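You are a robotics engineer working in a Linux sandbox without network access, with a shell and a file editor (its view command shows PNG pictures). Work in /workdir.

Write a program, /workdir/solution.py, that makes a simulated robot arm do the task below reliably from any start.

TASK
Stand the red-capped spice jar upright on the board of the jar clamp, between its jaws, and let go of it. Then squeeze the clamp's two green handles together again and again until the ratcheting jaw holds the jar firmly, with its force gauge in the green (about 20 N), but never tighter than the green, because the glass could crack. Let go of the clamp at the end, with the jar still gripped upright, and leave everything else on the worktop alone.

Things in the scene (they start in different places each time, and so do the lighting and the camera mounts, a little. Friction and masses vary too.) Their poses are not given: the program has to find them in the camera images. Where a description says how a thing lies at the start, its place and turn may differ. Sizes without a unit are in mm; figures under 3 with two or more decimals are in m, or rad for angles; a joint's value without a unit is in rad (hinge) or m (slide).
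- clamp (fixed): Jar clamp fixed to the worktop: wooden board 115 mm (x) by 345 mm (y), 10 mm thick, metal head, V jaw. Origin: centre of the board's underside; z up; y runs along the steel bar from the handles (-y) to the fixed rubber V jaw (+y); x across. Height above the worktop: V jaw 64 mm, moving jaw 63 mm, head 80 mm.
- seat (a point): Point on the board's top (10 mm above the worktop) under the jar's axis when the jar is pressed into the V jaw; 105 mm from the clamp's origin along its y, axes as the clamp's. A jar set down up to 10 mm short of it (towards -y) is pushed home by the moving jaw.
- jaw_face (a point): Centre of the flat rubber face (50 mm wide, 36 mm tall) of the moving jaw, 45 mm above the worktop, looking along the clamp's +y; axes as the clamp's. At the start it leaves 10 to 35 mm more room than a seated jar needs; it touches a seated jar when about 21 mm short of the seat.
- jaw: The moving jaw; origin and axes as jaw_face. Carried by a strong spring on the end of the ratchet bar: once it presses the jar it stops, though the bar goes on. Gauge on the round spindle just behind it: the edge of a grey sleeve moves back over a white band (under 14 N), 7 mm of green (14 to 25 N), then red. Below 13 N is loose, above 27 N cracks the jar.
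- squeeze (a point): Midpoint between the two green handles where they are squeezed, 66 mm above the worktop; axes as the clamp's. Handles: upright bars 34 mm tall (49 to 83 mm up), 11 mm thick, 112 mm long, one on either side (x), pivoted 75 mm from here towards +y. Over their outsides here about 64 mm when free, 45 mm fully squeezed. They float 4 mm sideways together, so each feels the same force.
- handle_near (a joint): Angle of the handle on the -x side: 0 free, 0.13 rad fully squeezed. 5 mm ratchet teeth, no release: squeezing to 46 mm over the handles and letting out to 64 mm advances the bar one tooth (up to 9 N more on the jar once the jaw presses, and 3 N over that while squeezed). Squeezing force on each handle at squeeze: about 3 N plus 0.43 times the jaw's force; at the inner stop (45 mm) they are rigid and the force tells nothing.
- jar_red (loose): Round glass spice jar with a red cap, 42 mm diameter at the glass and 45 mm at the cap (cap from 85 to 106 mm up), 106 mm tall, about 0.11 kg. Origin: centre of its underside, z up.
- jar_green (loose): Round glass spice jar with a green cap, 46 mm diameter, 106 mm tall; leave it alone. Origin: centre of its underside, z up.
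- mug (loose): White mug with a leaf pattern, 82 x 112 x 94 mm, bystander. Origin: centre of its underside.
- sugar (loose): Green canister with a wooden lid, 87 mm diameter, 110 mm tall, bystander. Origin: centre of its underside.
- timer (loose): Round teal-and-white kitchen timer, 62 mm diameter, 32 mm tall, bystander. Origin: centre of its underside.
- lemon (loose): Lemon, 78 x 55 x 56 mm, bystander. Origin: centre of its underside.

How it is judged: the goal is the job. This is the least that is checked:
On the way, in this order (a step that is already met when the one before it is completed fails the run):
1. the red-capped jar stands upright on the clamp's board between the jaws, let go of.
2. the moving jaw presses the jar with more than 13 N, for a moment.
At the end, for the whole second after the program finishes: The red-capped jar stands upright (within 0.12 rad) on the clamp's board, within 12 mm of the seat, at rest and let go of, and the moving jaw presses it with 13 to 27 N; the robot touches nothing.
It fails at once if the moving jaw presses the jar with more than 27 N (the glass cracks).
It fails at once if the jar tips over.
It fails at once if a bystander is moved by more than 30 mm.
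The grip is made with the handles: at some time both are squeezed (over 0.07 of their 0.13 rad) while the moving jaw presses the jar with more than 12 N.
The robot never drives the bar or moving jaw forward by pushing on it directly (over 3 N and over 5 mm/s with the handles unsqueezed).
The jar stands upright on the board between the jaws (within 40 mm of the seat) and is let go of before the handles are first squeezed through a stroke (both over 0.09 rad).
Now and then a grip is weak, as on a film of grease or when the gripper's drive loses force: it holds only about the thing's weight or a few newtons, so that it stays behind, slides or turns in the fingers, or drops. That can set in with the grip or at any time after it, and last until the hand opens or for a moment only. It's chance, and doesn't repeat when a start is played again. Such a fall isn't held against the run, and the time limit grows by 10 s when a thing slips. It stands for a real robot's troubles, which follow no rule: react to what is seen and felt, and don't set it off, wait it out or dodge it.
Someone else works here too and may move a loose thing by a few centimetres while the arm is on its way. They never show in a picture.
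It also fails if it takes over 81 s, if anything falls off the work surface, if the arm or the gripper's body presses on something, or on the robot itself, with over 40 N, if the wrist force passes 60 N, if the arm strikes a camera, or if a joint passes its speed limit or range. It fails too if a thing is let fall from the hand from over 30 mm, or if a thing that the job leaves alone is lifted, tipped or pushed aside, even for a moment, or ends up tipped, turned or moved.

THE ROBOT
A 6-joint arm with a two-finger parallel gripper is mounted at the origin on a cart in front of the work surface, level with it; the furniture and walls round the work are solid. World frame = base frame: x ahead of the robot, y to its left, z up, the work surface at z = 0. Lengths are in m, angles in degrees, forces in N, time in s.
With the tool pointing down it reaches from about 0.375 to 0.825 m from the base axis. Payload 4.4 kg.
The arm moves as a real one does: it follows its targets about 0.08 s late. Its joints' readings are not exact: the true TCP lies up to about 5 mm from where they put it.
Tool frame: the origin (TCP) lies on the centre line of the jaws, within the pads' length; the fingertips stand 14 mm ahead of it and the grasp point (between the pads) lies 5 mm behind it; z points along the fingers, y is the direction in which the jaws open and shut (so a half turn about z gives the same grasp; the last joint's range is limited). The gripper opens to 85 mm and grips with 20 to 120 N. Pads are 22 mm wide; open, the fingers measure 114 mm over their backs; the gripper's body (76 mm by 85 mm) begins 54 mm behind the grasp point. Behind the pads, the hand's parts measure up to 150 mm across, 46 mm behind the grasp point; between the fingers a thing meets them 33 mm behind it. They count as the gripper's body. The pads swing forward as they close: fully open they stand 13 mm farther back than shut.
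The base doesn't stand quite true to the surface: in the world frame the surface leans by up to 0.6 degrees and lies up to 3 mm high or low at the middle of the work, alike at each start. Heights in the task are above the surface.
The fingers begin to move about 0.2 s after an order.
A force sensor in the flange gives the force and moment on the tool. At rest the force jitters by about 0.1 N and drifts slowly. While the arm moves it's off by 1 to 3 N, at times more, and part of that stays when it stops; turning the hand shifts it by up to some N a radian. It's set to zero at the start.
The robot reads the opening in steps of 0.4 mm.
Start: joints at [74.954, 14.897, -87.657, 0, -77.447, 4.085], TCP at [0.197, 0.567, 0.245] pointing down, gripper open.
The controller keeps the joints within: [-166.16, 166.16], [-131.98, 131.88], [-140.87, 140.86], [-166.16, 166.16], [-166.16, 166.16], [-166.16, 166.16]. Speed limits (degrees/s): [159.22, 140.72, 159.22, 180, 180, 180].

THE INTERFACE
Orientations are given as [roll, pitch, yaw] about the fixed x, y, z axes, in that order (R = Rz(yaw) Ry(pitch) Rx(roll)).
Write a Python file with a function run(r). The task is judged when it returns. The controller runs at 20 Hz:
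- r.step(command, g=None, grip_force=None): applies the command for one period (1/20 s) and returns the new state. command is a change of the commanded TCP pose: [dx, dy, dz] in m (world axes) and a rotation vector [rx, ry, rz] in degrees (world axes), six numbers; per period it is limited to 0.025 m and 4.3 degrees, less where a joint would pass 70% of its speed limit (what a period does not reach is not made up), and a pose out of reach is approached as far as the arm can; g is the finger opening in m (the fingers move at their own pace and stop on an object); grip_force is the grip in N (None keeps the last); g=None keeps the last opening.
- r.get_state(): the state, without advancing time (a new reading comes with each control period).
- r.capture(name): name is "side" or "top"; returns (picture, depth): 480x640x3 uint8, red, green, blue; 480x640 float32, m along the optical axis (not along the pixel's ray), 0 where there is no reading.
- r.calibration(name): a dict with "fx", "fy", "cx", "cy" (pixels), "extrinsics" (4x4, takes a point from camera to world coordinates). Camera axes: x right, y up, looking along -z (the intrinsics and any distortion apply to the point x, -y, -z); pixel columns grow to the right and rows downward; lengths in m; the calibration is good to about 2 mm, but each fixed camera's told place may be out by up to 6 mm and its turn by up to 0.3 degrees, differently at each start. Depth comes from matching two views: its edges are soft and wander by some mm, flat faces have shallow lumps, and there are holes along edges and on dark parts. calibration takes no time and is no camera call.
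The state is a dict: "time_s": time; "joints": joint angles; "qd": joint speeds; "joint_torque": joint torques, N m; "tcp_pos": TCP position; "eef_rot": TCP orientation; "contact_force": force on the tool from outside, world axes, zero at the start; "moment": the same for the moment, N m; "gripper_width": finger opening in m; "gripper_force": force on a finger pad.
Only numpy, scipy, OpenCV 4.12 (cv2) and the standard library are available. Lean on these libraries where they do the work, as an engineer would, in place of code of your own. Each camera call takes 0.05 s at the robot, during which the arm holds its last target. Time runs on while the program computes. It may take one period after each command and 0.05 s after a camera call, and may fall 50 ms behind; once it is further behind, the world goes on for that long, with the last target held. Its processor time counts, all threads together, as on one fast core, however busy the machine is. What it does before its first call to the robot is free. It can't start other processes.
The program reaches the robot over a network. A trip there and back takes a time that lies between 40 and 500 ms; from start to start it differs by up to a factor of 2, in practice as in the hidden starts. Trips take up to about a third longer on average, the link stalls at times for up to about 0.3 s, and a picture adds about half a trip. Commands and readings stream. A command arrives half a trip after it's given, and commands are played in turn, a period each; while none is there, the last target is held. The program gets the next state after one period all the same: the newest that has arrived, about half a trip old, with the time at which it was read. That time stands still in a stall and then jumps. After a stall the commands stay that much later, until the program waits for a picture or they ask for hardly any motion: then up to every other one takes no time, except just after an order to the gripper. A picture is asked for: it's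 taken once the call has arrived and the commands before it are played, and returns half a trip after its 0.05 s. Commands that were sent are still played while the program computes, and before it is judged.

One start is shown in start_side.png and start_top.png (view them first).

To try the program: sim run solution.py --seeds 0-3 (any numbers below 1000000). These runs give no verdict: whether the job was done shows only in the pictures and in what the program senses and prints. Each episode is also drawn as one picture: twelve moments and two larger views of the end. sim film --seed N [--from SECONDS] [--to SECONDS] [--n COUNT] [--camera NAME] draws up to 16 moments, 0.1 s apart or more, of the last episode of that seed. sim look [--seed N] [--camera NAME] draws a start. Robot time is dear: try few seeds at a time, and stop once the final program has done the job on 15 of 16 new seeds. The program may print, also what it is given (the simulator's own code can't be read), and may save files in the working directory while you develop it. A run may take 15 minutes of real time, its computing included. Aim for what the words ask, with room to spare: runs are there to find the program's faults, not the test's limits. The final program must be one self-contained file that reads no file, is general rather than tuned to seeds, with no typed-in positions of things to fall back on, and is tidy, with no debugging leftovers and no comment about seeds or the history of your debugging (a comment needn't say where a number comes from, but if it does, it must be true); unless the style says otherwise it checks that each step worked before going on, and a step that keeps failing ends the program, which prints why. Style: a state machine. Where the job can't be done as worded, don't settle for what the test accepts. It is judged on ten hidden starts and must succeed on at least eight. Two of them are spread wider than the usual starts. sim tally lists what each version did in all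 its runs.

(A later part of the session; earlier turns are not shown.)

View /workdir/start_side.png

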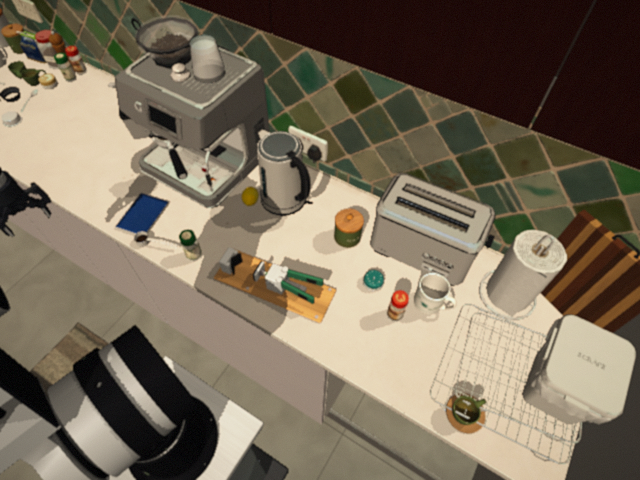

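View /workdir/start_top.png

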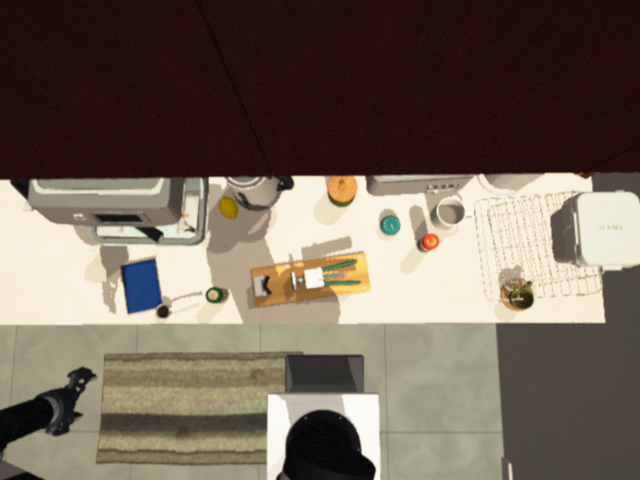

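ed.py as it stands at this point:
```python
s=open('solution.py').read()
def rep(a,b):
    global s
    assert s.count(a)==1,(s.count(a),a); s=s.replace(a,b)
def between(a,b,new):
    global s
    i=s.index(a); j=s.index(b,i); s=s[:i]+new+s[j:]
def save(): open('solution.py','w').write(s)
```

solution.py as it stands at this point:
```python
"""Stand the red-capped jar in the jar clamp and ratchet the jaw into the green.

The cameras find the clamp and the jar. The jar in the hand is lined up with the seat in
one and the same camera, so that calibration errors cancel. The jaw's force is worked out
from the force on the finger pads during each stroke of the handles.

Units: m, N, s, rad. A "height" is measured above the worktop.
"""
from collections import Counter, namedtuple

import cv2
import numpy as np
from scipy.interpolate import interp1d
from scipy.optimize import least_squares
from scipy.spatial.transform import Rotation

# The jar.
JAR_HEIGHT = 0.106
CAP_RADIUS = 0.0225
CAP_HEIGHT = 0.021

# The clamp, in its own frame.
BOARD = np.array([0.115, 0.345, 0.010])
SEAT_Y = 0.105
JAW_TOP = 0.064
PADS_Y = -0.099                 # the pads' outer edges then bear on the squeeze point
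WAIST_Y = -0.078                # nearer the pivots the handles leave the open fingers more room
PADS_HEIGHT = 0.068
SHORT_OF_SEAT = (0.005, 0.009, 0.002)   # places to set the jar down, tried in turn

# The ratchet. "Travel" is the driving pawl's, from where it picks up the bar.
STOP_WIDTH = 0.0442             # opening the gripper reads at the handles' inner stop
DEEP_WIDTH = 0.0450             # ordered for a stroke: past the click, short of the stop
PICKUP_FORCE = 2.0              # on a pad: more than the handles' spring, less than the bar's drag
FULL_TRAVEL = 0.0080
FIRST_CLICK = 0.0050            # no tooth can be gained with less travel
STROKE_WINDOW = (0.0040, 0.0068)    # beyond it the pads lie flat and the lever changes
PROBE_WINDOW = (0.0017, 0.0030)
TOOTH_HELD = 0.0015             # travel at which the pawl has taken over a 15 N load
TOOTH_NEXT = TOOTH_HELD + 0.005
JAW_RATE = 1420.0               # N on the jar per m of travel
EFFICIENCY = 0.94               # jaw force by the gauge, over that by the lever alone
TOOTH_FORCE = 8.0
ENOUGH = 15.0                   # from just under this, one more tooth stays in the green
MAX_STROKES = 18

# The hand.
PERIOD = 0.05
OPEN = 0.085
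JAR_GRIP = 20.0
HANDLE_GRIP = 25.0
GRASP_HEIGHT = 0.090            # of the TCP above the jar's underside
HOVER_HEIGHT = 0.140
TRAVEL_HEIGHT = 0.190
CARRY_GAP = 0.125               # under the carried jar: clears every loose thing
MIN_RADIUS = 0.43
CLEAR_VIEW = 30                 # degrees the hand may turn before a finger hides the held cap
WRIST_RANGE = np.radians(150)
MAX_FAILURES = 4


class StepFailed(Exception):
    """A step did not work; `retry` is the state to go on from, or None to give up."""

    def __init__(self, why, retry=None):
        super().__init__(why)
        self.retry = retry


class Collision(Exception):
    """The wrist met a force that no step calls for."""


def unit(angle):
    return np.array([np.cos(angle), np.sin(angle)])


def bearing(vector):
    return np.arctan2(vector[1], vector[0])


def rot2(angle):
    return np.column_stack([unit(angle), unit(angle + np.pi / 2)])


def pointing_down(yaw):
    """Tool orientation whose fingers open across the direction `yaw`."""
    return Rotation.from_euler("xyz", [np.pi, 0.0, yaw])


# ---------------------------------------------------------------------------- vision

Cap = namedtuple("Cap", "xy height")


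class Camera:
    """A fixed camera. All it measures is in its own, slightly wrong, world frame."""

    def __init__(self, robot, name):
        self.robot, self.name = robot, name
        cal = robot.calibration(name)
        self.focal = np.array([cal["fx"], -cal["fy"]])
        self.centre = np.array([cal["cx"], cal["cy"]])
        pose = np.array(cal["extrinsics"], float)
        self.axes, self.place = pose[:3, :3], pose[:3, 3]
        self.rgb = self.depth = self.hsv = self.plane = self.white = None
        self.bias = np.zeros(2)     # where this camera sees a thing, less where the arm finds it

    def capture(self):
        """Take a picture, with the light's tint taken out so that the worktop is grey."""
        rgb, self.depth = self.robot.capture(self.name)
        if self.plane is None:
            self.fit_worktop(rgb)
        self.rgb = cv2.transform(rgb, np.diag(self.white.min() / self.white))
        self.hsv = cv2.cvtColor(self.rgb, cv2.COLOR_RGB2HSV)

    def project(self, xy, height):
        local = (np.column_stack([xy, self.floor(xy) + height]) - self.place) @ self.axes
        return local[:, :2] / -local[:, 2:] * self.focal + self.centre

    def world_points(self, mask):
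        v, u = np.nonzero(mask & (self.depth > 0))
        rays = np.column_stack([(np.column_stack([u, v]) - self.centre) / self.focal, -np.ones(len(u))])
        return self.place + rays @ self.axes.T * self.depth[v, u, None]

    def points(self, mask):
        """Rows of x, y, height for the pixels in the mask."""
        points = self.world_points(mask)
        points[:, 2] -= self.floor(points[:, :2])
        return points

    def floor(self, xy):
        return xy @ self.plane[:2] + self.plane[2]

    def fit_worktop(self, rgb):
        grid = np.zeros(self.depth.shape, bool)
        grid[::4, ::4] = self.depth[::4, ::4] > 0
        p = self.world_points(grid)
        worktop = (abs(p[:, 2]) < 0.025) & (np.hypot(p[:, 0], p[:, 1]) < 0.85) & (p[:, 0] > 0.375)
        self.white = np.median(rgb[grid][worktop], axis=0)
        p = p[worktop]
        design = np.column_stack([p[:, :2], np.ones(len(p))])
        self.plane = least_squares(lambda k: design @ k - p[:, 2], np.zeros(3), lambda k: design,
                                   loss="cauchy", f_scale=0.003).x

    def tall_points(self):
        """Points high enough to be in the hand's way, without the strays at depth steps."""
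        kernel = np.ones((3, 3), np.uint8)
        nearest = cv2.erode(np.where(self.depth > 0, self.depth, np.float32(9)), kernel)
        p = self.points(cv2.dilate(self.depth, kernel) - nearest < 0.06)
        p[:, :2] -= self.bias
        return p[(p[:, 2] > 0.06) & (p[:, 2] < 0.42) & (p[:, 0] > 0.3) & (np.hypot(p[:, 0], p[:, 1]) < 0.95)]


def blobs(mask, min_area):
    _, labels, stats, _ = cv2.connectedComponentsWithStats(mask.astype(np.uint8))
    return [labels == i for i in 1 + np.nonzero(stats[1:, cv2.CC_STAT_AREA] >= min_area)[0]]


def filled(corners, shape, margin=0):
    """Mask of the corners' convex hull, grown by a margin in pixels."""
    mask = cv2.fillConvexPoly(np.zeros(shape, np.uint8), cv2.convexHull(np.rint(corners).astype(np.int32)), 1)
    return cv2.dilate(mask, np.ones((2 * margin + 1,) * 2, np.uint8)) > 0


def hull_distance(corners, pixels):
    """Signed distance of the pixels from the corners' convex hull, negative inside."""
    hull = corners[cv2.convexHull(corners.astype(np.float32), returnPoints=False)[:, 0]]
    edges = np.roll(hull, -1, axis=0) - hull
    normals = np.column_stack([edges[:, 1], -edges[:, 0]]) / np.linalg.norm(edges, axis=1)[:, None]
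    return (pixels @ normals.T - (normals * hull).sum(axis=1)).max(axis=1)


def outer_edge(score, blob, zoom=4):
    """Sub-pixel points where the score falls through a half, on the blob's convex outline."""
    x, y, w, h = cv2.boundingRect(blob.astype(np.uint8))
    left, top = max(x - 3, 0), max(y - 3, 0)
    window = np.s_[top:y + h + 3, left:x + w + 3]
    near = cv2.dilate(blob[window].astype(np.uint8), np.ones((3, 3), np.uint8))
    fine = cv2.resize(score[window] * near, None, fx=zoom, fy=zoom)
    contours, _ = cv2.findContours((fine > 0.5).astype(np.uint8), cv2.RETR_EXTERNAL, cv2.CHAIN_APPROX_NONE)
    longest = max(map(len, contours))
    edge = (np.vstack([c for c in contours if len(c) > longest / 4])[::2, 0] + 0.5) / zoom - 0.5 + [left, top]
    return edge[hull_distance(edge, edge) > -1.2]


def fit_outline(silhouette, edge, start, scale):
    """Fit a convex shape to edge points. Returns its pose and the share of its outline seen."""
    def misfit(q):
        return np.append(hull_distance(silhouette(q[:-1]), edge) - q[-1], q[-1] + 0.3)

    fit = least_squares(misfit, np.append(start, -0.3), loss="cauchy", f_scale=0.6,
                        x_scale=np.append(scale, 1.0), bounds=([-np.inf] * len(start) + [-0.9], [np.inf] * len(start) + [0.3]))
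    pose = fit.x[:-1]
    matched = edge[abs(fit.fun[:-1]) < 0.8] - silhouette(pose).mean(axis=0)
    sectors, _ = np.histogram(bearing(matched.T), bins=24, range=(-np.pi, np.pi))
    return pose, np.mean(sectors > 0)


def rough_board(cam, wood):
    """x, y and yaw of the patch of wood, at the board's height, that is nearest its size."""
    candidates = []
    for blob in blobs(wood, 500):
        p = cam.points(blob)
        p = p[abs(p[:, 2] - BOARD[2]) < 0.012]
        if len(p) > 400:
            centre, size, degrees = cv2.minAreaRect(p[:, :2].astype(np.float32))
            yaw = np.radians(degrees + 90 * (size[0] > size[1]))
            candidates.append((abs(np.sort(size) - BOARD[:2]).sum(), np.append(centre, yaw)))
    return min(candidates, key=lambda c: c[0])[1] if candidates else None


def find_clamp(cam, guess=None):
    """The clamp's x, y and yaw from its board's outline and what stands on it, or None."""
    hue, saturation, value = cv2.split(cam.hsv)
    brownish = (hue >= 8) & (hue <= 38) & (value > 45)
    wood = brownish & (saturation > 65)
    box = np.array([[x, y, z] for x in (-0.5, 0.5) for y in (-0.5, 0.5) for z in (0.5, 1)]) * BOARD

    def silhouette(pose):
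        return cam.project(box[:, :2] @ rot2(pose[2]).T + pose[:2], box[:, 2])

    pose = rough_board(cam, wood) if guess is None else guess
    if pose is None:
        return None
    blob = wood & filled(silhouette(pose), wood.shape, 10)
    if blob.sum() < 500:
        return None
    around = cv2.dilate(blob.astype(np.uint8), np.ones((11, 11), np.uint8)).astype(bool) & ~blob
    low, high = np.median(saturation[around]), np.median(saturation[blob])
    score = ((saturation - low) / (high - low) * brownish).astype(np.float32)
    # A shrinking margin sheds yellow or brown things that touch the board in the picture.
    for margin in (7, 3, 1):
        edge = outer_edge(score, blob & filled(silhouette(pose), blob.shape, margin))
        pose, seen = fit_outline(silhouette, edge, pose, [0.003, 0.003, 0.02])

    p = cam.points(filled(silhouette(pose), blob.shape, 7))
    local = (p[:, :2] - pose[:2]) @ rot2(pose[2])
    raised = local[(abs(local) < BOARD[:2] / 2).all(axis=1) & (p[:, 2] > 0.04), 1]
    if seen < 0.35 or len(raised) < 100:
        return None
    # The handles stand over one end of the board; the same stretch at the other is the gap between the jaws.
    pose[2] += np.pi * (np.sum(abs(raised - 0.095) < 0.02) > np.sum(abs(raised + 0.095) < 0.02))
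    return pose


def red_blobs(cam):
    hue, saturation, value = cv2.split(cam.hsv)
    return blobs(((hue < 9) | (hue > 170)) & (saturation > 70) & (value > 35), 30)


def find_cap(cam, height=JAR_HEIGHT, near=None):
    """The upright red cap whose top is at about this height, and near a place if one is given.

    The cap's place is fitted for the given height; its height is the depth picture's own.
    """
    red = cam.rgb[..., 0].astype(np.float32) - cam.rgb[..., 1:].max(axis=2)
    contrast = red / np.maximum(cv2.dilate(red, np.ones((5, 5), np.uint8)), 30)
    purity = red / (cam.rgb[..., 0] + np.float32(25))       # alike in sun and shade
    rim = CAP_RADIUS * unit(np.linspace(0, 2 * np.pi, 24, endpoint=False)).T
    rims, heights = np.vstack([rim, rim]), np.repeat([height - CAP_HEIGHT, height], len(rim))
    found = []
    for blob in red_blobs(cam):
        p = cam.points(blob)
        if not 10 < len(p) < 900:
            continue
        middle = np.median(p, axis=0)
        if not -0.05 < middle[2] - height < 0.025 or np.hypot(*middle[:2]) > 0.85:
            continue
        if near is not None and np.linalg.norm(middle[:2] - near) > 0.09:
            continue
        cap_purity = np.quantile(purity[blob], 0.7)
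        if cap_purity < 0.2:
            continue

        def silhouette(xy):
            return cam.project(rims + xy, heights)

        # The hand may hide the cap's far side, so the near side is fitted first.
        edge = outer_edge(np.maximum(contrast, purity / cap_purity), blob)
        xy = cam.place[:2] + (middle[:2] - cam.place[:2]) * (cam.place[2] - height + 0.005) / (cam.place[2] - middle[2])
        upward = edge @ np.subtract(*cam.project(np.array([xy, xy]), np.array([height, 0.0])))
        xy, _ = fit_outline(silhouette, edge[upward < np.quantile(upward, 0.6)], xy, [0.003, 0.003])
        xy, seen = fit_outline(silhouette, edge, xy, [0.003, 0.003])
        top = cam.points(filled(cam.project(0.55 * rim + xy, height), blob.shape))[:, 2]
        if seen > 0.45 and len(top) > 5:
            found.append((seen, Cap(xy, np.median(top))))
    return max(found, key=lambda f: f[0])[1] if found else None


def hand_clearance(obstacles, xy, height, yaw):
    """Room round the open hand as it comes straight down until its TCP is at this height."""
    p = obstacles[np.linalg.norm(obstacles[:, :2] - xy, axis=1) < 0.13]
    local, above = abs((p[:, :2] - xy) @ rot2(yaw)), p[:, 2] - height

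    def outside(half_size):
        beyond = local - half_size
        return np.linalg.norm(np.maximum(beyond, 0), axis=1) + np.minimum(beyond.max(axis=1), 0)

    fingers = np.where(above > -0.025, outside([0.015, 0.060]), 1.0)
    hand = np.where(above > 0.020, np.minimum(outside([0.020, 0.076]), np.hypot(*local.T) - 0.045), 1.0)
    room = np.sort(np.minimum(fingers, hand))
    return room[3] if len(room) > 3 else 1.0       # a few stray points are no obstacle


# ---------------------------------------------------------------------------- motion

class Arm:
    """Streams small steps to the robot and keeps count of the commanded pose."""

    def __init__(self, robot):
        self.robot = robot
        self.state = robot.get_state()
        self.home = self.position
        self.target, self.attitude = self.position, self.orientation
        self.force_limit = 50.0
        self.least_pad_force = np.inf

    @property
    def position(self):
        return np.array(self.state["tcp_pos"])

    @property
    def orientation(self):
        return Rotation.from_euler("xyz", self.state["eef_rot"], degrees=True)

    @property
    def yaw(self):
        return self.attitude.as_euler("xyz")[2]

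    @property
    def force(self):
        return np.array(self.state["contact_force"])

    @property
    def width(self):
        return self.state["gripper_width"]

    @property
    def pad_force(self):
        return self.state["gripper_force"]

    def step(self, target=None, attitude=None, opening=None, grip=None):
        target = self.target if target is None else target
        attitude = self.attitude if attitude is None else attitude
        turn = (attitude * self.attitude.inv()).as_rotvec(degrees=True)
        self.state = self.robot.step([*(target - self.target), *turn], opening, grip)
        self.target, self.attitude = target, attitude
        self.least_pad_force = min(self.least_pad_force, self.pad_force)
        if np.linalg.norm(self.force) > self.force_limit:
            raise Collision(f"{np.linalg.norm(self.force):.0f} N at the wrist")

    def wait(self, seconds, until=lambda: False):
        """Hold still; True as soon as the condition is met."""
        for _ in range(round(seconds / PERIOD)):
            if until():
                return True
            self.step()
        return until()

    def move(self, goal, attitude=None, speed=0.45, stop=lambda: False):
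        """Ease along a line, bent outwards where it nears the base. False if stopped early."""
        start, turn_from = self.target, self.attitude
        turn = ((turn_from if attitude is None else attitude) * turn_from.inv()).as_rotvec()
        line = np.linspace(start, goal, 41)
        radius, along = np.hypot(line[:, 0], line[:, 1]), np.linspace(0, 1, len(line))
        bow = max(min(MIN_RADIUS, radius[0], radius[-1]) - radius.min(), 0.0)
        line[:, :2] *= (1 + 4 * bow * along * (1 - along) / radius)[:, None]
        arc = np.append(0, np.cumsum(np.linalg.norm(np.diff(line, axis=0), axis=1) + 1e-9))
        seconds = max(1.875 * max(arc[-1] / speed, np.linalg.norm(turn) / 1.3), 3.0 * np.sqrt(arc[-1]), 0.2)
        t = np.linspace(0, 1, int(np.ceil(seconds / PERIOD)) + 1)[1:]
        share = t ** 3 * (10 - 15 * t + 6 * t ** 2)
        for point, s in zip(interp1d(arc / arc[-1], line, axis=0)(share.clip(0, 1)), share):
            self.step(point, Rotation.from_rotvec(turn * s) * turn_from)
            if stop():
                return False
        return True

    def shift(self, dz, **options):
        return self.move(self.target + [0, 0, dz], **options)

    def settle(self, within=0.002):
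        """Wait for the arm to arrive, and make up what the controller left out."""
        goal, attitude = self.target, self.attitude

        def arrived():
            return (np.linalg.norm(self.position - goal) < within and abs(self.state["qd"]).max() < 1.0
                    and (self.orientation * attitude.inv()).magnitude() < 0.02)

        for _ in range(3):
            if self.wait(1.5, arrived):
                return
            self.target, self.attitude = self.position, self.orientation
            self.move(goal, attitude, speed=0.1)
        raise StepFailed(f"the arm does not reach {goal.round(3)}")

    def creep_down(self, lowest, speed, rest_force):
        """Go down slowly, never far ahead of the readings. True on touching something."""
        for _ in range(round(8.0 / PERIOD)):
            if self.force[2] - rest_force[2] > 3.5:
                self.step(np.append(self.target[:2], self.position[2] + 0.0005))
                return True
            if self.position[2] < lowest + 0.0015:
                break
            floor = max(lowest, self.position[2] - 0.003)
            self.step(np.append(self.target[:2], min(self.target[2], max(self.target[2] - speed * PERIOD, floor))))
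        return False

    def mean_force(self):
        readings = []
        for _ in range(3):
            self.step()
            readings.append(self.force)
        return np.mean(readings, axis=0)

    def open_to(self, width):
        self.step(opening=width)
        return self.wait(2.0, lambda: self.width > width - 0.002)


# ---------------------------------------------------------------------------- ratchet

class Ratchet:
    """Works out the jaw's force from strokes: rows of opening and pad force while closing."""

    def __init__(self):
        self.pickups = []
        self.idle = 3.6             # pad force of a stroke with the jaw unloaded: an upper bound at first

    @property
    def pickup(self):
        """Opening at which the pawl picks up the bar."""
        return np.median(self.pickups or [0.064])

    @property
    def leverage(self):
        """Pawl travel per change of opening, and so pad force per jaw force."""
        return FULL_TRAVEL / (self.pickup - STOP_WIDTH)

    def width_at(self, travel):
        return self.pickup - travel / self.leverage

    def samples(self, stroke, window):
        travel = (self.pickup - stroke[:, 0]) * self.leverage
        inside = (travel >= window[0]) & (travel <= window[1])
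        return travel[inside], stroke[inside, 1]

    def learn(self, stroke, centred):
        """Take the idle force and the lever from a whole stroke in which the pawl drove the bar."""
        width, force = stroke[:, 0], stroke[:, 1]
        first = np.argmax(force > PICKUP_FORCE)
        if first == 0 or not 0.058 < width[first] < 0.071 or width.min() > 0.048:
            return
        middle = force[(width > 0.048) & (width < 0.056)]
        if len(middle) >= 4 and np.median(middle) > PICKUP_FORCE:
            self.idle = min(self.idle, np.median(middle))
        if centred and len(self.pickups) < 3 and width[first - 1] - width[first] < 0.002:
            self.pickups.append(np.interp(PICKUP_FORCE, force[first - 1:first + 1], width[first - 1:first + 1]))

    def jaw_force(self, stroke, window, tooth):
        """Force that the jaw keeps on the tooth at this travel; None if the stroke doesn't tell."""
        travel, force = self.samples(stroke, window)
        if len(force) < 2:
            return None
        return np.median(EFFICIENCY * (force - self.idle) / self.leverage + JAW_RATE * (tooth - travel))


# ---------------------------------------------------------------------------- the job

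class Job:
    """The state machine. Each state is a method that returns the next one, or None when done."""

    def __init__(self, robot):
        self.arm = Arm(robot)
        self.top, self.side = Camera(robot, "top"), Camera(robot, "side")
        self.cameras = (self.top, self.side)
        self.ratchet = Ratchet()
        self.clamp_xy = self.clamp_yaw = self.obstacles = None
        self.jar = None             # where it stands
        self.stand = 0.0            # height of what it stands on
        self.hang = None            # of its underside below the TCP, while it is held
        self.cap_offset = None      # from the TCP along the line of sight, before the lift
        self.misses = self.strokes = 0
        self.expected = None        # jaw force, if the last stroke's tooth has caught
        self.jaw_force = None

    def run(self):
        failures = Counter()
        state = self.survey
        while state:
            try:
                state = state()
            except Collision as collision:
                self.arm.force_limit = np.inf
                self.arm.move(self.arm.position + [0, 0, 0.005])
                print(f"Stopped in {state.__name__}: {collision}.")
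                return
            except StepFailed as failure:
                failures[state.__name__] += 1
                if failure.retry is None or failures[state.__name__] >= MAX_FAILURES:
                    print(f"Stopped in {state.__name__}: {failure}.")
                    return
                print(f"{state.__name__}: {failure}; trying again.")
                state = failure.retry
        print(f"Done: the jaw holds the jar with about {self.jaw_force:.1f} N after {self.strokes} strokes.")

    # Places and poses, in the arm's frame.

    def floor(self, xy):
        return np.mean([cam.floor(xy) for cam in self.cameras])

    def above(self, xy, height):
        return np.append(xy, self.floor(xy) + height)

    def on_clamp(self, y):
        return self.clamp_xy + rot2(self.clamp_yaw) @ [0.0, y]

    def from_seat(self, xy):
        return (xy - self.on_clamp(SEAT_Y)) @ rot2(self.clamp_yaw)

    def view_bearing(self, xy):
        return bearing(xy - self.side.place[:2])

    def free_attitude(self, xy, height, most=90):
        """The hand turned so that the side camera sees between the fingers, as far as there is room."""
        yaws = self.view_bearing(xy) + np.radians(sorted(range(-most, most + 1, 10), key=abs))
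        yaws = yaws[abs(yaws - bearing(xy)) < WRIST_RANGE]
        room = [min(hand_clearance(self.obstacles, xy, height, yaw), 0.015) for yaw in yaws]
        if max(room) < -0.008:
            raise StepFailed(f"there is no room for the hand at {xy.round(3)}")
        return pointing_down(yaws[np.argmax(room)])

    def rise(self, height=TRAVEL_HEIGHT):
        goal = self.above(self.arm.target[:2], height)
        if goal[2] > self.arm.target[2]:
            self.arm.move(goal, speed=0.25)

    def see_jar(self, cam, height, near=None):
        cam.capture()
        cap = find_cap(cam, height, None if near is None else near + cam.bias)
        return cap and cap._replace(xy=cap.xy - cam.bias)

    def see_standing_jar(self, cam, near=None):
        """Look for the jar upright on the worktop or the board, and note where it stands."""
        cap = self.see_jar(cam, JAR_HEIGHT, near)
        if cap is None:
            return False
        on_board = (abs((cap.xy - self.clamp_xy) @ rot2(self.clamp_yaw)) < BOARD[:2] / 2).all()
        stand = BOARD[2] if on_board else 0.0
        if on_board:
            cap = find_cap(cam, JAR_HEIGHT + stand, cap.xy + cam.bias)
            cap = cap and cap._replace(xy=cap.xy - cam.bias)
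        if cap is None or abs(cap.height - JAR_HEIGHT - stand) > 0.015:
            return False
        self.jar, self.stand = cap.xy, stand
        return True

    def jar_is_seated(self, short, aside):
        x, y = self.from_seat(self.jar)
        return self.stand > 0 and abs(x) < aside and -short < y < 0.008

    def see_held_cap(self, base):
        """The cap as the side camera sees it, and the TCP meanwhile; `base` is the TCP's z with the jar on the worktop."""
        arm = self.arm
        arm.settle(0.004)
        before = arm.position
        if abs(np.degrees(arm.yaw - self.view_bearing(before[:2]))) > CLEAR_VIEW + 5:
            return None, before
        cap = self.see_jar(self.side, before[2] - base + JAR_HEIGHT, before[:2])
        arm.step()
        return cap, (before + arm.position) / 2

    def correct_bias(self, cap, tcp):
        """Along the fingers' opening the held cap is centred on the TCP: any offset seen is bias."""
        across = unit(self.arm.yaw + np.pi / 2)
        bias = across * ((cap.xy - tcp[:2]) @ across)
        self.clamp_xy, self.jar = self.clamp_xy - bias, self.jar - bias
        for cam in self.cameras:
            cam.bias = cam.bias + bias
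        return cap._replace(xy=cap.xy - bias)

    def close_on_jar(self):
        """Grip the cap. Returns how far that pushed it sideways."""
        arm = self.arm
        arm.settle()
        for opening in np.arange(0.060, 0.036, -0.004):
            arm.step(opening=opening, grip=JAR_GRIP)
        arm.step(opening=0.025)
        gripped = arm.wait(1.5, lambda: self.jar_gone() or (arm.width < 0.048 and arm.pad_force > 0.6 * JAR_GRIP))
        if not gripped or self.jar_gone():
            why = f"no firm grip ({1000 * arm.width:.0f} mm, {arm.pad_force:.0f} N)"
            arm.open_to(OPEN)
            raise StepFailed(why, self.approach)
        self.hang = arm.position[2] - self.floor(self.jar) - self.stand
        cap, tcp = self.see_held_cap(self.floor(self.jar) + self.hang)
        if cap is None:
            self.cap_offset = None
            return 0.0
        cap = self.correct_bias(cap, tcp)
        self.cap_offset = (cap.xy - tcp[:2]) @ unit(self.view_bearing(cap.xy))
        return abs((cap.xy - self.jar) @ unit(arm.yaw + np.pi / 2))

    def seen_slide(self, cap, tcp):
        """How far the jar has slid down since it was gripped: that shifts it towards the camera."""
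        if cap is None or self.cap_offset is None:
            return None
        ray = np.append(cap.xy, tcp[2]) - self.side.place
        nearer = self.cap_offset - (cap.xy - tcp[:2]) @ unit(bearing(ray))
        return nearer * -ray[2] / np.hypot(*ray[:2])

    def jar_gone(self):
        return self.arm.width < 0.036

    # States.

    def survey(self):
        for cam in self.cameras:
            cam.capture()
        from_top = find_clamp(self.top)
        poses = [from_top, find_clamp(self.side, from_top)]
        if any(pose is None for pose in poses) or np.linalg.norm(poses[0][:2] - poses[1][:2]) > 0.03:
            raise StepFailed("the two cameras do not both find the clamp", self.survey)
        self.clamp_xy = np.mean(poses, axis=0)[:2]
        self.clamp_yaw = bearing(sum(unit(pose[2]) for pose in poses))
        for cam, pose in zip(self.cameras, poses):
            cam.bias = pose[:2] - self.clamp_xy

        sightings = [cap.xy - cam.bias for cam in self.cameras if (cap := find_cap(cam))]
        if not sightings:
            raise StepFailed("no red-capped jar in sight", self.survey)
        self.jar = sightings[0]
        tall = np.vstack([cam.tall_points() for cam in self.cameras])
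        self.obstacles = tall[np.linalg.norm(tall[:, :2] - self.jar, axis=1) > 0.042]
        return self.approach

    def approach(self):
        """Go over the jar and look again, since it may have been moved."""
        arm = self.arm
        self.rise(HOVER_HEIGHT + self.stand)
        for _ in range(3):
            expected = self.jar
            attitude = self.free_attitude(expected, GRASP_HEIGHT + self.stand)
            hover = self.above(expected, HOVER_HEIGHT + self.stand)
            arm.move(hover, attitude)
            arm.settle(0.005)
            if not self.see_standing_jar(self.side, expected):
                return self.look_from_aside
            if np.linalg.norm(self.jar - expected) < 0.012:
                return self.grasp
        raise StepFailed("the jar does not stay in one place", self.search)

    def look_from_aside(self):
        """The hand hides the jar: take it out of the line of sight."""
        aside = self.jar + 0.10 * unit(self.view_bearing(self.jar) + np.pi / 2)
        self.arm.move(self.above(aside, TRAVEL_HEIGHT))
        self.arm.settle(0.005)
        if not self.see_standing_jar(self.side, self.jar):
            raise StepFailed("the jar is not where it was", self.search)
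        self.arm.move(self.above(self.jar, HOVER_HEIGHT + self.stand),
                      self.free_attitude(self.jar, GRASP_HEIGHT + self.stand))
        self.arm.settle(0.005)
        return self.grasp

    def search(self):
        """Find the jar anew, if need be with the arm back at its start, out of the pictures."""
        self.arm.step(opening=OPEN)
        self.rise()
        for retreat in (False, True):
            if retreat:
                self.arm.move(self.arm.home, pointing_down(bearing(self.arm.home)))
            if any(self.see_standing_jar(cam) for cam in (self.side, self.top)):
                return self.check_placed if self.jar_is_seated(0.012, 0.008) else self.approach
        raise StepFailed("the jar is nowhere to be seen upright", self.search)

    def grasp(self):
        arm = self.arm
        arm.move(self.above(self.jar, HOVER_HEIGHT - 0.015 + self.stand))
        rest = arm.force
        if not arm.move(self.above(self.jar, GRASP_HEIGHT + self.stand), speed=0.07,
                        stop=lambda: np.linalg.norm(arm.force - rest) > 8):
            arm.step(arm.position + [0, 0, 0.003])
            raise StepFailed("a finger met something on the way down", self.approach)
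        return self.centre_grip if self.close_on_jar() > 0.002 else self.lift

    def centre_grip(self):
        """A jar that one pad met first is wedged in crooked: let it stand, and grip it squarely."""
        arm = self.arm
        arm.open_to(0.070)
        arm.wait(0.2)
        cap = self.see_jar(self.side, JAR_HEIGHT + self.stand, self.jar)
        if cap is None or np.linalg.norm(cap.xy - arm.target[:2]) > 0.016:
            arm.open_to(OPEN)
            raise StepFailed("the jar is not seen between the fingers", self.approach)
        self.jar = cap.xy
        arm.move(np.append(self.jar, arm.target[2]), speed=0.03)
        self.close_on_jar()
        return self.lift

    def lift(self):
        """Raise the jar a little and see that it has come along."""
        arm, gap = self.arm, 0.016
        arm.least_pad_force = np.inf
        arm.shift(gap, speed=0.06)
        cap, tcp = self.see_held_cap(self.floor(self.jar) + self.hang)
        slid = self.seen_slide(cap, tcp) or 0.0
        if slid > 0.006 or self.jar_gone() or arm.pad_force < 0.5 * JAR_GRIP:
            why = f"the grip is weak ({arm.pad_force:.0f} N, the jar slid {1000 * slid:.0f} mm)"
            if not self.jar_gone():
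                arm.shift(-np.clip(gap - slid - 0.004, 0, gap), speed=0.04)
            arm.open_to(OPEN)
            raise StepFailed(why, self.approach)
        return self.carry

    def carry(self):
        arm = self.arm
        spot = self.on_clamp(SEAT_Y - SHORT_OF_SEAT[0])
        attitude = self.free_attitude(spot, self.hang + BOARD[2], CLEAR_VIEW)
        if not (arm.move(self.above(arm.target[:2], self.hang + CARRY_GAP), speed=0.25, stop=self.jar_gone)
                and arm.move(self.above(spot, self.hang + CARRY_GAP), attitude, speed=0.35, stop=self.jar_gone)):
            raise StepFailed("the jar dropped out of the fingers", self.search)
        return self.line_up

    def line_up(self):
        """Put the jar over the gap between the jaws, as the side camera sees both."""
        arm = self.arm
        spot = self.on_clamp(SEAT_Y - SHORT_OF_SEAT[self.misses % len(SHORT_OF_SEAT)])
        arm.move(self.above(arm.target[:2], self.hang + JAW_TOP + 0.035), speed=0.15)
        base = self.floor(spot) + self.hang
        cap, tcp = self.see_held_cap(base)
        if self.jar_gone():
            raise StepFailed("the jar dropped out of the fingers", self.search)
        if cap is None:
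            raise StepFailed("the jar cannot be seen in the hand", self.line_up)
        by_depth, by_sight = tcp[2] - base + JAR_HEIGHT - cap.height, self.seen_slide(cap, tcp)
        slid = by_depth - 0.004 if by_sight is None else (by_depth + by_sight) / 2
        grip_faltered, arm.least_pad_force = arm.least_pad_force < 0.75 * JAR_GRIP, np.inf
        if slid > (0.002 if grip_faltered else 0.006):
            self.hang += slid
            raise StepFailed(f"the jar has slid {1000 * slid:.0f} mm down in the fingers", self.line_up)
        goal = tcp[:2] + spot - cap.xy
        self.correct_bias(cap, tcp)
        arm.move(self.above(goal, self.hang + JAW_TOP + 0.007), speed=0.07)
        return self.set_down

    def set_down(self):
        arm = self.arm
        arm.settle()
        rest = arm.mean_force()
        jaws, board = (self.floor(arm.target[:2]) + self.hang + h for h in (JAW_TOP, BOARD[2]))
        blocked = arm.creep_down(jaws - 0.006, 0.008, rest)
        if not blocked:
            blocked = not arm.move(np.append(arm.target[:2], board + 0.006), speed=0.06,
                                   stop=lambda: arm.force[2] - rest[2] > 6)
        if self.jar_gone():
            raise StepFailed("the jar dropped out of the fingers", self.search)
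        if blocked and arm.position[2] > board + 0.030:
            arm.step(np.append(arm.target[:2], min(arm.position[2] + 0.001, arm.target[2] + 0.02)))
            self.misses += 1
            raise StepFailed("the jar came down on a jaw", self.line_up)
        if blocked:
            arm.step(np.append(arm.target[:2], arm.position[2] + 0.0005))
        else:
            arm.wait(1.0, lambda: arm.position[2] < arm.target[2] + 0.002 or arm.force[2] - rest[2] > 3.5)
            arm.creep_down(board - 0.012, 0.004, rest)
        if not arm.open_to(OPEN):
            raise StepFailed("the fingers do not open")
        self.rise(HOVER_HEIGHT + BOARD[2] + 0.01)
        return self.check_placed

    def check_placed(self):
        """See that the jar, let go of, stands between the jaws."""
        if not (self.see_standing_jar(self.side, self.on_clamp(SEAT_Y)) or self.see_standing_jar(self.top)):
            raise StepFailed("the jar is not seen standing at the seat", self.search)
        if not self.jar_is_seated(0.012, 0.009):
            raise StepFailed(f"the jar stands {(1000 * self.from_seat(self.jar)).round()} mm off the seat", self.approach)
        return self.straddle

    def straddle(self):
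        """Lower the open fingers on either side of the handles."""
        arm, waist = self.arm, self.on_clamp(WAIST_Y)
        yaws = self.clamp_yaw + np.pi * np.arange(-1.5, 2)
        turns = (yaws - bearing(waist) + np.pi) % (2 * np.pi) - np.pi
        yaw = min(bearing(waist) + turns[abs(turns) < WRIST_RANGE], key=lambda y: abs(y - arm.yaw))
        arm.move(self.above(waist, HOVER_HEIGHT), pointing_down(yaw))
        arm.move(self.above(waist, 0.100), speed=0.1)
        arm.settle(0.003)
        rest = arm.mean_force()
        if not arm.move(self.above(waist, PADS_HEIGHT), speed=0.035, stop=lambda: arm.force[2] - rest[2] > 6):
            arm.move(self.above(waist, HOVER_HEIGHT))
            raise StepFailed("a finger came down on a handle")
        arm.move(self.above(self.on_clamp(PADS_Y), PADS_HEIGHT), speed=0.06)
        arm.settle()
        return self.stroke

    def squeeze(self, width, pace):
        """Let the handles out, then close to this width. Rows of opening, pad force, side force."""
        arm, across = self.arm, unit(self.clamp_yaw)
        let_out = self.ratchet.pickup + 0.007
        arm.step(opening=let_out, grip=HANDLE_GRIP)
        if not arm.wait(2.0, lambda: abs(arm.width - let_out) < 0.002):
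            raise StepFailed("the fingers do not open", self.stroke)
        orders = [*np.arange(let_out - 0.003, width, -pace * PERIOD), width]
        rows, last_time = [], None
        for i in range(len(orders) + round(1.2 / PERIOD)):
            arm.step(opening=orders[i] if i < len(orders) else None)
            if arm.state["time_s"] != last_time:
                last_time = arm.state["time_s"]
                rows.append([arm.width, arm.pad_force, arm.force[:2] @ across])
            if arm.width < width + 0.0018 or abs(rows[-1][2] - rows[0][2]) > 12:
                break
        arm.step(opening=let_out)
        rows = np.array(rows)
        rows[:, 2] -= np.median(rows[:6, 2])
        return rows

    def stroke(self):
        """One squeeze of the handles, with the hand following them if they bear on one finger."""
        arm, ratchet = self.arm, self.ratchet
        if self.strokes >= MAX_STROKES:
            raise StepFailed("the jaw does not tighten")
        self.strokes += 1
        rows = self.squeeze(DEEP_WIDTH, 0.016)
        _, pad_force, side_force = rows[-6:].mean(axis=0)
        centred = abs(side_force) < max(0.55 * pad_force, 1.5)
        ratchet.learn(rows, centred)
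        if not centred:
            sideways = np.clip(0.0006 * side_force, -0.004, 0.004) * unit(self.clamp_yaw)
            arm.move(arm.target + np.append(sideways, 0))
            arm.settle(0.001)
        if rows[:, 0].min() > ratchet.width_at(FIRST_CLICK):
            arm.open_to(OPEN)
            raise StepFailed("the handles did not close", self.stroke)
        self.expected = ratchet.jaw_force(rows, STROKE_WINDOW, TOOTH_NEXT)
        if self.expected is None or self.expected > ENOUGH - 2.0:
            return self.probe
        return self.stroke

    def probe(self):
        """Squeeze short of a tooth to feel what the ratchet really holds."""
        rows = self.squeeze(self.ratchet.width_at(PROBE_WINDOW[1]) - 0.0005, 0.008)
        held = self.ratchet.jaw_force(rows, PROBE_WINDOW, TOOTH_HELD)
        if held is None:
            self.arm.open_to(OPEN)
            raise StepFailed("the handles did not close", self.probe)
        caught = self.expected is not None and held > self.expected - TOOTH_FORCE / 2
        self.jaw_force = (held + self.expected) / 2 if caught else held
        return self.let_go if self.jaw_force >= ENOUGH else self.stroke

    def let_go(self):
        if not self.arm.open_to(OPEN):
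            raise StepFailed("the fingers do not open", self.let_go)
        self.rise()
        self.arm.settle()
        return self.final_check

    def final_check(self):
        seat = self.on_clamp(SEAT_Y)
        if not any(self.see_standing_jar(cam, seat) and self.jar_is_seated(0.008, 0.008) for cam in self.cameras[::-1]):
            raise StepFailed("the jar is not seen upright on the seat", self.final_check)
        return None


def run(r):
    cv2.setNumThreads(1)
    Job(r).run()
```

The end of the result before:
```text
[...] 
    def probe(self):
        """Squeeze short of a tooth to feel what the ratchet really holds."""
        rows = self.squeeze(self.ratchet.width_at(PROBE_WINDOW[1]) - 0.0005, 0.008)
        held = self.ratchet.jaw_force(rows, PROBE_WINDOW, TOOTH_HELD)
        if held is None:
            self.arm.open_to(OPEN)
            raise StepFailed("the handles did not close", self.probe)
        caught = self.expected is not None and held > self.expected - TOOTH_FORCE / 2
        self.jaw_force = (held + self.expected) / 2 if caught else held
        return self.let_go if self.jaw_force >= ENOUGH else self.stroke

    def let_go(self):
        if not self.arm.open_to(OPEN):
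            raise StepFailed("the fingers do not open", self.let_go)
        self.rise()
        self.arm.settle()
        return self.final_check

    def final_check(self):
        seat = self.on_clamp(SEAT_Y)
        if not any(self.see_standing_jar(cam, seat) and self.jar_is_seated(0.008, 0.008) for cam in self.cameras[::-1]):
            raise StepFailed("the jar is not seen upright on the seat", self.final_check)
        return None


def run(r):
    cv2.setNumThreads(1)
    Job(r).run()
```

```bash
cd /workdir; python3 - <<'E'
from ed import *
rep("        inside = (travel >= window[0]) & (travel <= window[1])","        closing = travel >= np.maximum.accumulate(travel)       # friction turns round if the fingers give way\n        inside = closing & (travel >= window[0]) & (travel <= window[1])")
between("        self.expected = ratchet.jaw_force(","    def let_go(self):",'''        before, self.expected = self.expected, ratchet.jaw_force(rows, STROKE_WINDOW, TOOTH_NEXT)
        if self.expected is None or self.expected > ENOUGH - 2.0:
            return self.probe
        stalled = before is not None and before > 5.0 and self.expected < before + TOOTH_FORCE / 2
        return self.probe if stalled else self.stroke

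    def probe(self):
        """Squeeze short of a tooth to feel what the ratchet really holds."""
        ratchet, deepest = self.ratchet, self.ratchet.width_at(PROBE_WINDOW[1])
        rows = self.squeeze(deepest - 0.0005, 0.008)
        held = ratchet.jaw_force(rows, PROBE_WINDOW, TOOTH_HELD)
        if held is None or rows[:, 0].min() > deepest + 0.0014:
            self.arm.open_to(OPEN)
            raise StepFailed("the handles did not close", self.probe)
        teeth_short = 0.0 if self.expected is None else (self.expected - held) / TOOTH_FORCE
        if teeth_short > 1.5:
            self.arm.open_to(OPEN)
            raise StepFailed("the pawl did not pick up the bar", self.probe)
        if self.expected is not None and abs(teeth_short) < 0.5:
            held = (held + self.expected) / 2
        self.jaw_force = self.expected = held
        return self.let_go if held >= ENOUGH else self.stroke

''')
between("        for _ in range(3):\n            if self.wait(1.5, arrived)","    def creep_down",'''        for _ in range(3):
            if self.wait(1.5, arrived) or arrived(0.005):
                return
            self.target, self.attitude = self.position, self.orientation
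            self.move(goal, attitude, speed=0.1)
        raise StepFailed(f"the arm does not reach {goal.round(3)}")

''')
rep("        def arrived():\n            return (np.linalg.norm(self.position - goal) < within","        def arrived(tolerance=within):\n            return (np.linalg.norm(self.position - goal) < tolerance")
rep("        poses = [from_top, find_clamp(self.side, from_top)]\n","        from_side = find_clamp(self.side, from_top)\n        poses = [find_clamp(self.top, from_side) if from_top is None else from_top, from_side]\n")
rep('''        """The cap as the side camera sees it, and the TCP meanwhile; `base` is the TCP's z with the jar on the worktop."""''','''        """The held cap in the side camera (None if hidden), and the TCP meanwhile.

        `base` is the z that the TCP would have with the jar standing on the worktop.
        """''')
rep('''    fit = least_squares(misfit, np.append(start, -0.3), loss="cauchy", f_scale=0.6,
                        x_scale=np.append(scale, 1.0), bounds=([-np.inf] * len(start) + [-0.9], [np.inf] * len(start) + [0.3]))''','''    # The last unknown is how many pixels the blurred edge lies outside the true one.
    free = np.full(len(start), np.inf)
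    fit = least_squares(misfit, np.append(start, -0.3), loss="cauchy", f_scale=0.6, x_scale=np.append(scale, 1.0),
                        bounds=(np.append(-free, -0.9), np.append(free, 0.3)))''')
rep("        xy = cam.place[:2] + (middle[:2] - cam.place[:2]) * (cam.place[2] - height + 0.005) / (cam.place[2] - middle[2])","        ray = middle - cam.place\n        xy = middle[:2] + ray[:2] * (height - 0.005 - middle[2]) / ray[2]")
rep('''            raise StepFailed(f"the jar stands {(1000 * self.from_seat(self.jar)).round()} mm off the seat", self.approach)''','''            off = (1000 * self.from_seat(self.jar)).round()
            raise StepFailed(f"the jar stands {off} mm off the seat", self.approach)''')
between("        seat = self.on_clamp(SEAT_Y)\n        if not any","\n\ndef run",'''        for cam in (self.side, self.top):
            if self.see_standing_jar(cam, self.on_clamp(SEAT_Y)) and self.jar_is_seated(0.008, 0.008):
                return None
        raise StepFailed("the jar is not seen upright on the seat", self.final_check)
''')
save()
E
awk 'length>120' solution.py; mkdir -p old; mv d/r_* old/; cat solution.py hook.py > dev.py; sim run dev.py --seeds 100-107 | grep -v drawn
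```

```text
seed 100: ran (45.8 s, 0.6 s of it while the program computed)
  peaks (forces smoothed over 0.04 s; joint_speed as a share of its limit): {'wrist_N': 23.49, 'joint_speed': 0.41}
  printed:
    Done: the jaw holds the jar with about 16.6 N after 4 strokes.
    end 41.9
    survey@0.0 approach@0.0 grasp@2.8 centre_grip@5.7 lift@8.4 carry@9.5 line_up@11.7 set_down@14.1 check_placed@21.5 straddle@21.5 stroke@27.4 probe@36.9 let_go@39.5 final_check@41.9
    [('appro', [-2.3, 1.0, 2.5]), ('grasp', [3.0, -1.4, 2.4]), ('centr', [1.8, 2.5, -1.1]), ('centr', [4.3, -0.1, 0.0]), ('lift', [3.6, -0.2, 0.1]), ('line_', [4.0, 0.7, -0.1]), ('check', [10.0, 2.7, 3.9]), ('check', [-0.3, -6.0]), ('final', [10.3, 60.3, 202.4]), ('final', [-0.6, 1.6])] widths [43.8]
    F [(2.5, 0.6), (3.0, 1.1), (9.8, 0.2), (17.2, -0.2), (15.9, 0.2)] idle 3.0277375504374504 pickup [0.0649 0.0649 0.0649]
    {'set_down': 18, 'stroke': 24, 'probe': 24, 'let_go': 19}
    log 3955_167
seed 101: ran (60.12 s, 0.88 s of it while the program computed)
  peaks (forces smoothed over 0.04 s; joint_speed as a share of its limit): {'wrist_N': 25.19, 'joint_speed': 0.53}
  printed:
    line_up: the jar has slid 6 mm down in the fingers; trying again.
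    Done: the jaw holds the jar with about 17.4 N after 7 strokes.
    end 55.7167
    survey@0.0 approach@0.0 grasp@5.3 centre_grip@8.6 lift@11.1 carry@12.4 line_up@15.6 set_down@18.8 check_placed@27.4 straddle@27.4 stroke@33.2 probe@50.8 let_go@53.3 final_check@55.7
    [('appro', [-2.1, 1.2, 0.2]), ('grasp', [1.6, -2.2, 1.6]), ('centr', [0.0, -0.3, -1.5]), ('centr', [0.6, -1.7, -0.3]), ('lift', [-1.2, -2.8, -0.5]), ('line_', [-6.4, -3.7, -4.1]), ('line_', [-0.3, -0.1, -0.1]), ('check', [7.6, 0.8, 1.1]), ('check', [-2.4, -6.7]), ('final', [8.3, -23.6, 206.6]), ('final', [-2.2, -0.1])] widths [43.8]
    F [(2.4, 0.1), (1.2, 1.3), (1.8, 0.2), (1.0, 1.3), (3.5, 0.3), (10.8, 0.2), (17.6, -0.3), (17.3, -0.3)] idle 3.0232210239046253 pickup [0.0644 0.0643 0.0644]
    {'approach': 7, 'grasp': 9, 'centre_grip': 8, 'lift': 8, 'carry': 7, 'set_down': 24, 'stroke': 24, 'probe': 26, 'let_go': 23}
    log 4072_240
seed 102: ran (56.76 s, 1.1 s of it while the program computed)
  peaks (forces smoothed over 0.04 s; joint_speed as a share of its limit): {'wrist_N': 25.75, 'joint_speed': 0.44}; upsets: ['jar_red was moved 26 mm at 3.8 s']
  printed:
    line_up: the jar has slid 6 mm down in the fingers; trying again.
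    Done: the jaw holds the jar with about 18.9 N after 5 strokes.
    end 52.7333
    survey@0.0 approach@0.0 grasp@6.5 centre_grip@9.7 lift@12.9 carry@14.0 line_up@17.4 set_down@20.1 check_placed@30.1 straddle@30.1 stroke@35.6 probe@48.0 let_go@50.6 final_check@52.7
    [('appro', [-4.5, -24.5, 10.9]), ('appro', [-3.4, 0.5, -0.5]), ('grasp', [-0.1, -0.6, 2.8]), ('centr', [-2.6, 1.0, -3.9]), ('centr', [-2.3, -0.6, -0.2]), ('lift', [-1.6, -0.7, 0.2]), ('line_', [-7.0, -0.9, -5.2]), ('line_', [5.1, 2.5, -1.4]), ('check', [2.5, -0.7, -0.1]), ('check', [-3.5, -9.7]), ('final', [3.8, 21.1, 204.7]), ('final', [-3.1, -3.1])] widths [43.8]
    F [(2.2, 6.7), (1.5, -0.5), (4.9, 0.2), (11.8, -0.0), (19.5, -0.5), (18.3, -1.9)] idle 3.1450605019927025 pickup [0.0647 0.0645 0.065 ]
    {'centre_grip': 9, 'set_down': 10, 'stroke': 25, 'probe': 26, 'let_go': 22}
    log 4330_68
seed 103: ran (62.26 s, 0.78 s of it while the program computed)
  peaks (forces smoothed over 0.04 s; joint_speed as a share of its limit): {'wrist_N': 32.98, 'joint_speed': 0.49}; upsets: ['jar_red was moved 18 mm at 3.5 s']
  printed:
    Done: the jaw holds the jar with about 22.4 N after 6 strokes.
    end 58.2167
    survey@0.0 approach@0.0 grasp@6.2 centre_grip@9.1 lift@12.1 carry@13.2 line_up@16.0 set_down@18.0 check_placed@26.5 straddle@26.5 stroke@32.7 probe@38.2 stroke@40.2 probe@48.0 stroke@50.6 probe@53.2 let_go@55.7 final_check@58.2
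    [('appro', [0.6, 2.5, -17.5]), ('appro', [-0.3, -0.7, -0.1]), ('grasp', [21.6, 0.2, 14.6]), ('centr', [16.1, -2.2, -13.0]), ('centr', [12.8, -0.3, -0.1]), ('lift', [5.9, -0.3, 0.1]), ('line_', [-1.3, -1.8, 1.2]), ('check', [7.4, 2.3, 3.9]), ('check', [-0.2, -3.8]), ('final', [7.2, -45.0, 200.2]), ('final', [-0.9, -0.8])] widths [43.8]
    F [(5.3, 8.3), (1.5, 3.2), (-1.2, 0.4), (1.7, 0.2), (8.1, -0.1), (14.9, -0.1), (14.1, -0.4), (23.1, 1.1), (21.7, -1.5)] idle 3.0313284127623774 pickup [0.0642 0.0641 0.0647]
    {'centre_grip': 9, 'lift': 9, 'set_down': 14, 'stroke': 33, 'probe': 29, 'let_go': 25}
    log 4128_-1
seed 104: ran (53.6 s, 0.88 s of it while the program computed)
  peaks (forces smoothed over 0.04 s; joint_speed as a share of its limit): {'wrist_N': 28.56, 'joint_speed': 0.44}
  printed:
    Done: the jaw holds the jar with about 17.8 N after 7 strokes.
    end 49.85
    survey@0.0 approach@0.0 grasp@3.2 centre_grip@6.2 lift@9.1 carry@10.4 line_up@12.9 set_down@14.8 check_placed@22.1 straddle@22.1 stroke@28.0 probe@45.1 let_go@47.5 final_check@49.9
    [('appro', [-1.8, 1.6, 3.3]), ('grasp', [1.5, -6.3, 4.3]), ('centr', [-0.8, 1.8, -1.2]), ('centr', [-1.2, 0.1, 0.1]), ('lift', [-2.0, 0.5, 0.7]), ('line_', [0.1, 1.5, 1.1]), ('check', [11.2, 3.2, 4.1]), ('check', [-0.8, -5.8]), ('final', [10.4, 49.8, 203.1]), ('final', [0.1, 0.4])] widths [43.8]
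    F [(1.4, 0.0), (0.7, 0.8), (1.2, 0.5), (1.7, 1.3), (4.4, 0.3), (12.4, 0.1), (18.2, -0.4), (17.4, -1.7)] idle 3.092900752380956 pickup [0.0643 0.0643 0.0645]
    {'centre_grip': 11, 'lift': 11, 'set_down': 18, 'stroke': 28, 'probe': 28, 'let_go': 22}
    log 4018_-78
seed 105: ran (56.24 s, 1.43 s of it while the program computed)
  peaks (forces smoothed over 0.04 s; joint_speed as a share of its limit): {'wrist_N': 30.49, 'joint_speed': 0.51}; upsets: ['jar_red was moved 29 mm at 3.5 s']
  printed:
    Done: the jaw holds the jar with about 19.5 N after 7 strokes.
    end 51.9417
    survey@0.0 approach@0.0 grasp@6.2 lift@9.0 carry@10.0 line_up@12.3 set_down@14.8 check_placed@23.3 straddle@23.3 stroke@29.3 probe@47.1 let_go@49.6 final_check@51.9
    [('appro', [-6.4, 24.2, 25.5]), ('appro', [-1.9, -1.3, -1.6]), ('line_', [1.5, -1.6, 3.0]), ('check', [9.1, 1.3, 3.9]), ('check', [-2.9, -5.3]), ('final', [9.3, -49.2, 200.4]), ('final', [-2.8, -0.7])] widths [43.8]
    F [(1.1, -1.3), (2.4, -0.3), (1.3, -0.7), (1.9, -0.8), (5.5, -1.9), (12.5, -1.8), (19.8, -3.3), (19.2, -4.5)] idle 3.1040212957304902 pickup [0.0638 0.064  0.0638]
    {'set_down': 21, 'stroke': 31, 'probe': 31, 'let_go': 25}
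    log 4136_293
seed 106: ran (52.13 s, 0.92 s of it while the program computed)
  peaks (forces smoothed over 0.04 s; joint_speed as a share of its limit): {'wrist_N': 32.7, 'joint_speed': 0.51}
  printed:
    Done: the jaw holds the jar with about 21.8 N after 5 strokes.
    end 48.3
    survey@0.0 approach@0.0 grasp@4.3 lift@7.3 carry@8.7 line_up@11.2 set_down@13.2 check_placed@21.4 straddle@21.4 stroke@27.4 probe@37.7 stroke@40.2 probe@42.8 let_go@45.5 final_check@48.3
    [('appro', [-4.1, -1.5, -0.8]), ('grasp', [0.1, -0.7, 2.4]), ('lift', [0.2, 1.0, 1.0]), ('line_', [-0.9, 3.6, 2.6]), ('check', [5.8, 7.6, 3.3]), ('check', [0.0, -7.3]), ('final', [8.6, 5.1, 205.6]), ('final', [-0.4, -1.3])] widths [43.8]
    F [(2.0, 7.3), (2.0, -0.2), (7.5, -0.6), (15.3, -0.6), (14.1, -0.8), (22.4, -0.4), (21.2, -1.1)] idle 3.244168053715839 pickup [0.0641 0.0645 0.0646]
    {'grasp': 9, 'lift': 9, 'set_down': 15, 'stroke': 34, 'probe': 34, 'let_go': 28}
    log 3929_-108
seed 107: ran (61.83 s, 1.02 s of it while the program computed)
  peaks (forces smoothed over 0.04 s; joint_speed as a share of its limit): {'wrist_N': 25.9, 'joint_speed': 0.43}
  printed:
    Done: the jaw holds the jar with about 16.1 N after 8 strokes.
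    end 57.6083
    survey@0.0 approach@0.0 grasp@5.6 centre_grip@8.4 lift@11.3 carry@12.6 line_up@15.9 set_down@17.9 check_placed@25.9 straddle@25.9 stroke@31.7 probe@53.3 let_go@55.7 final_check@57.6
    [('appro', [1.7, 2.1, 0.4]), ('grasp', [2.7, 0.1, 3.7]), ('centr', [1.1, 1.0, -4.8]), ('centr', [0.2, -0.5, 0.1]), ('lift', [1.9, -0.3, 0.0]), ('line_', [-3.5, -3.8, -3.9]), ('check', [4.3, -0.1, 0.1]), ('check', [0.7, -5.1]), ('final', [7.8, 38.3, 205.9]), ('final', [0.2, -0.3])] widths [43.8]
    F [(2.0, 4.9), (1.2, 0.9), (1.8, 1.0), (1.8, 1.0), (1.4, 1.3), (2.9, 0.3), (9.1, -1.7), (16.4, -0.4), (15.7, -0.1)] idle 2.9270243242899596 pickup [0.0647 0.0649 0.0647]
    {'centre_grip': 8, 'lift': 8, 'set_down': 17, 'stroke': 23, 'probe': 25, 'let_go': 19}
    log 4033_-82
8 run
```

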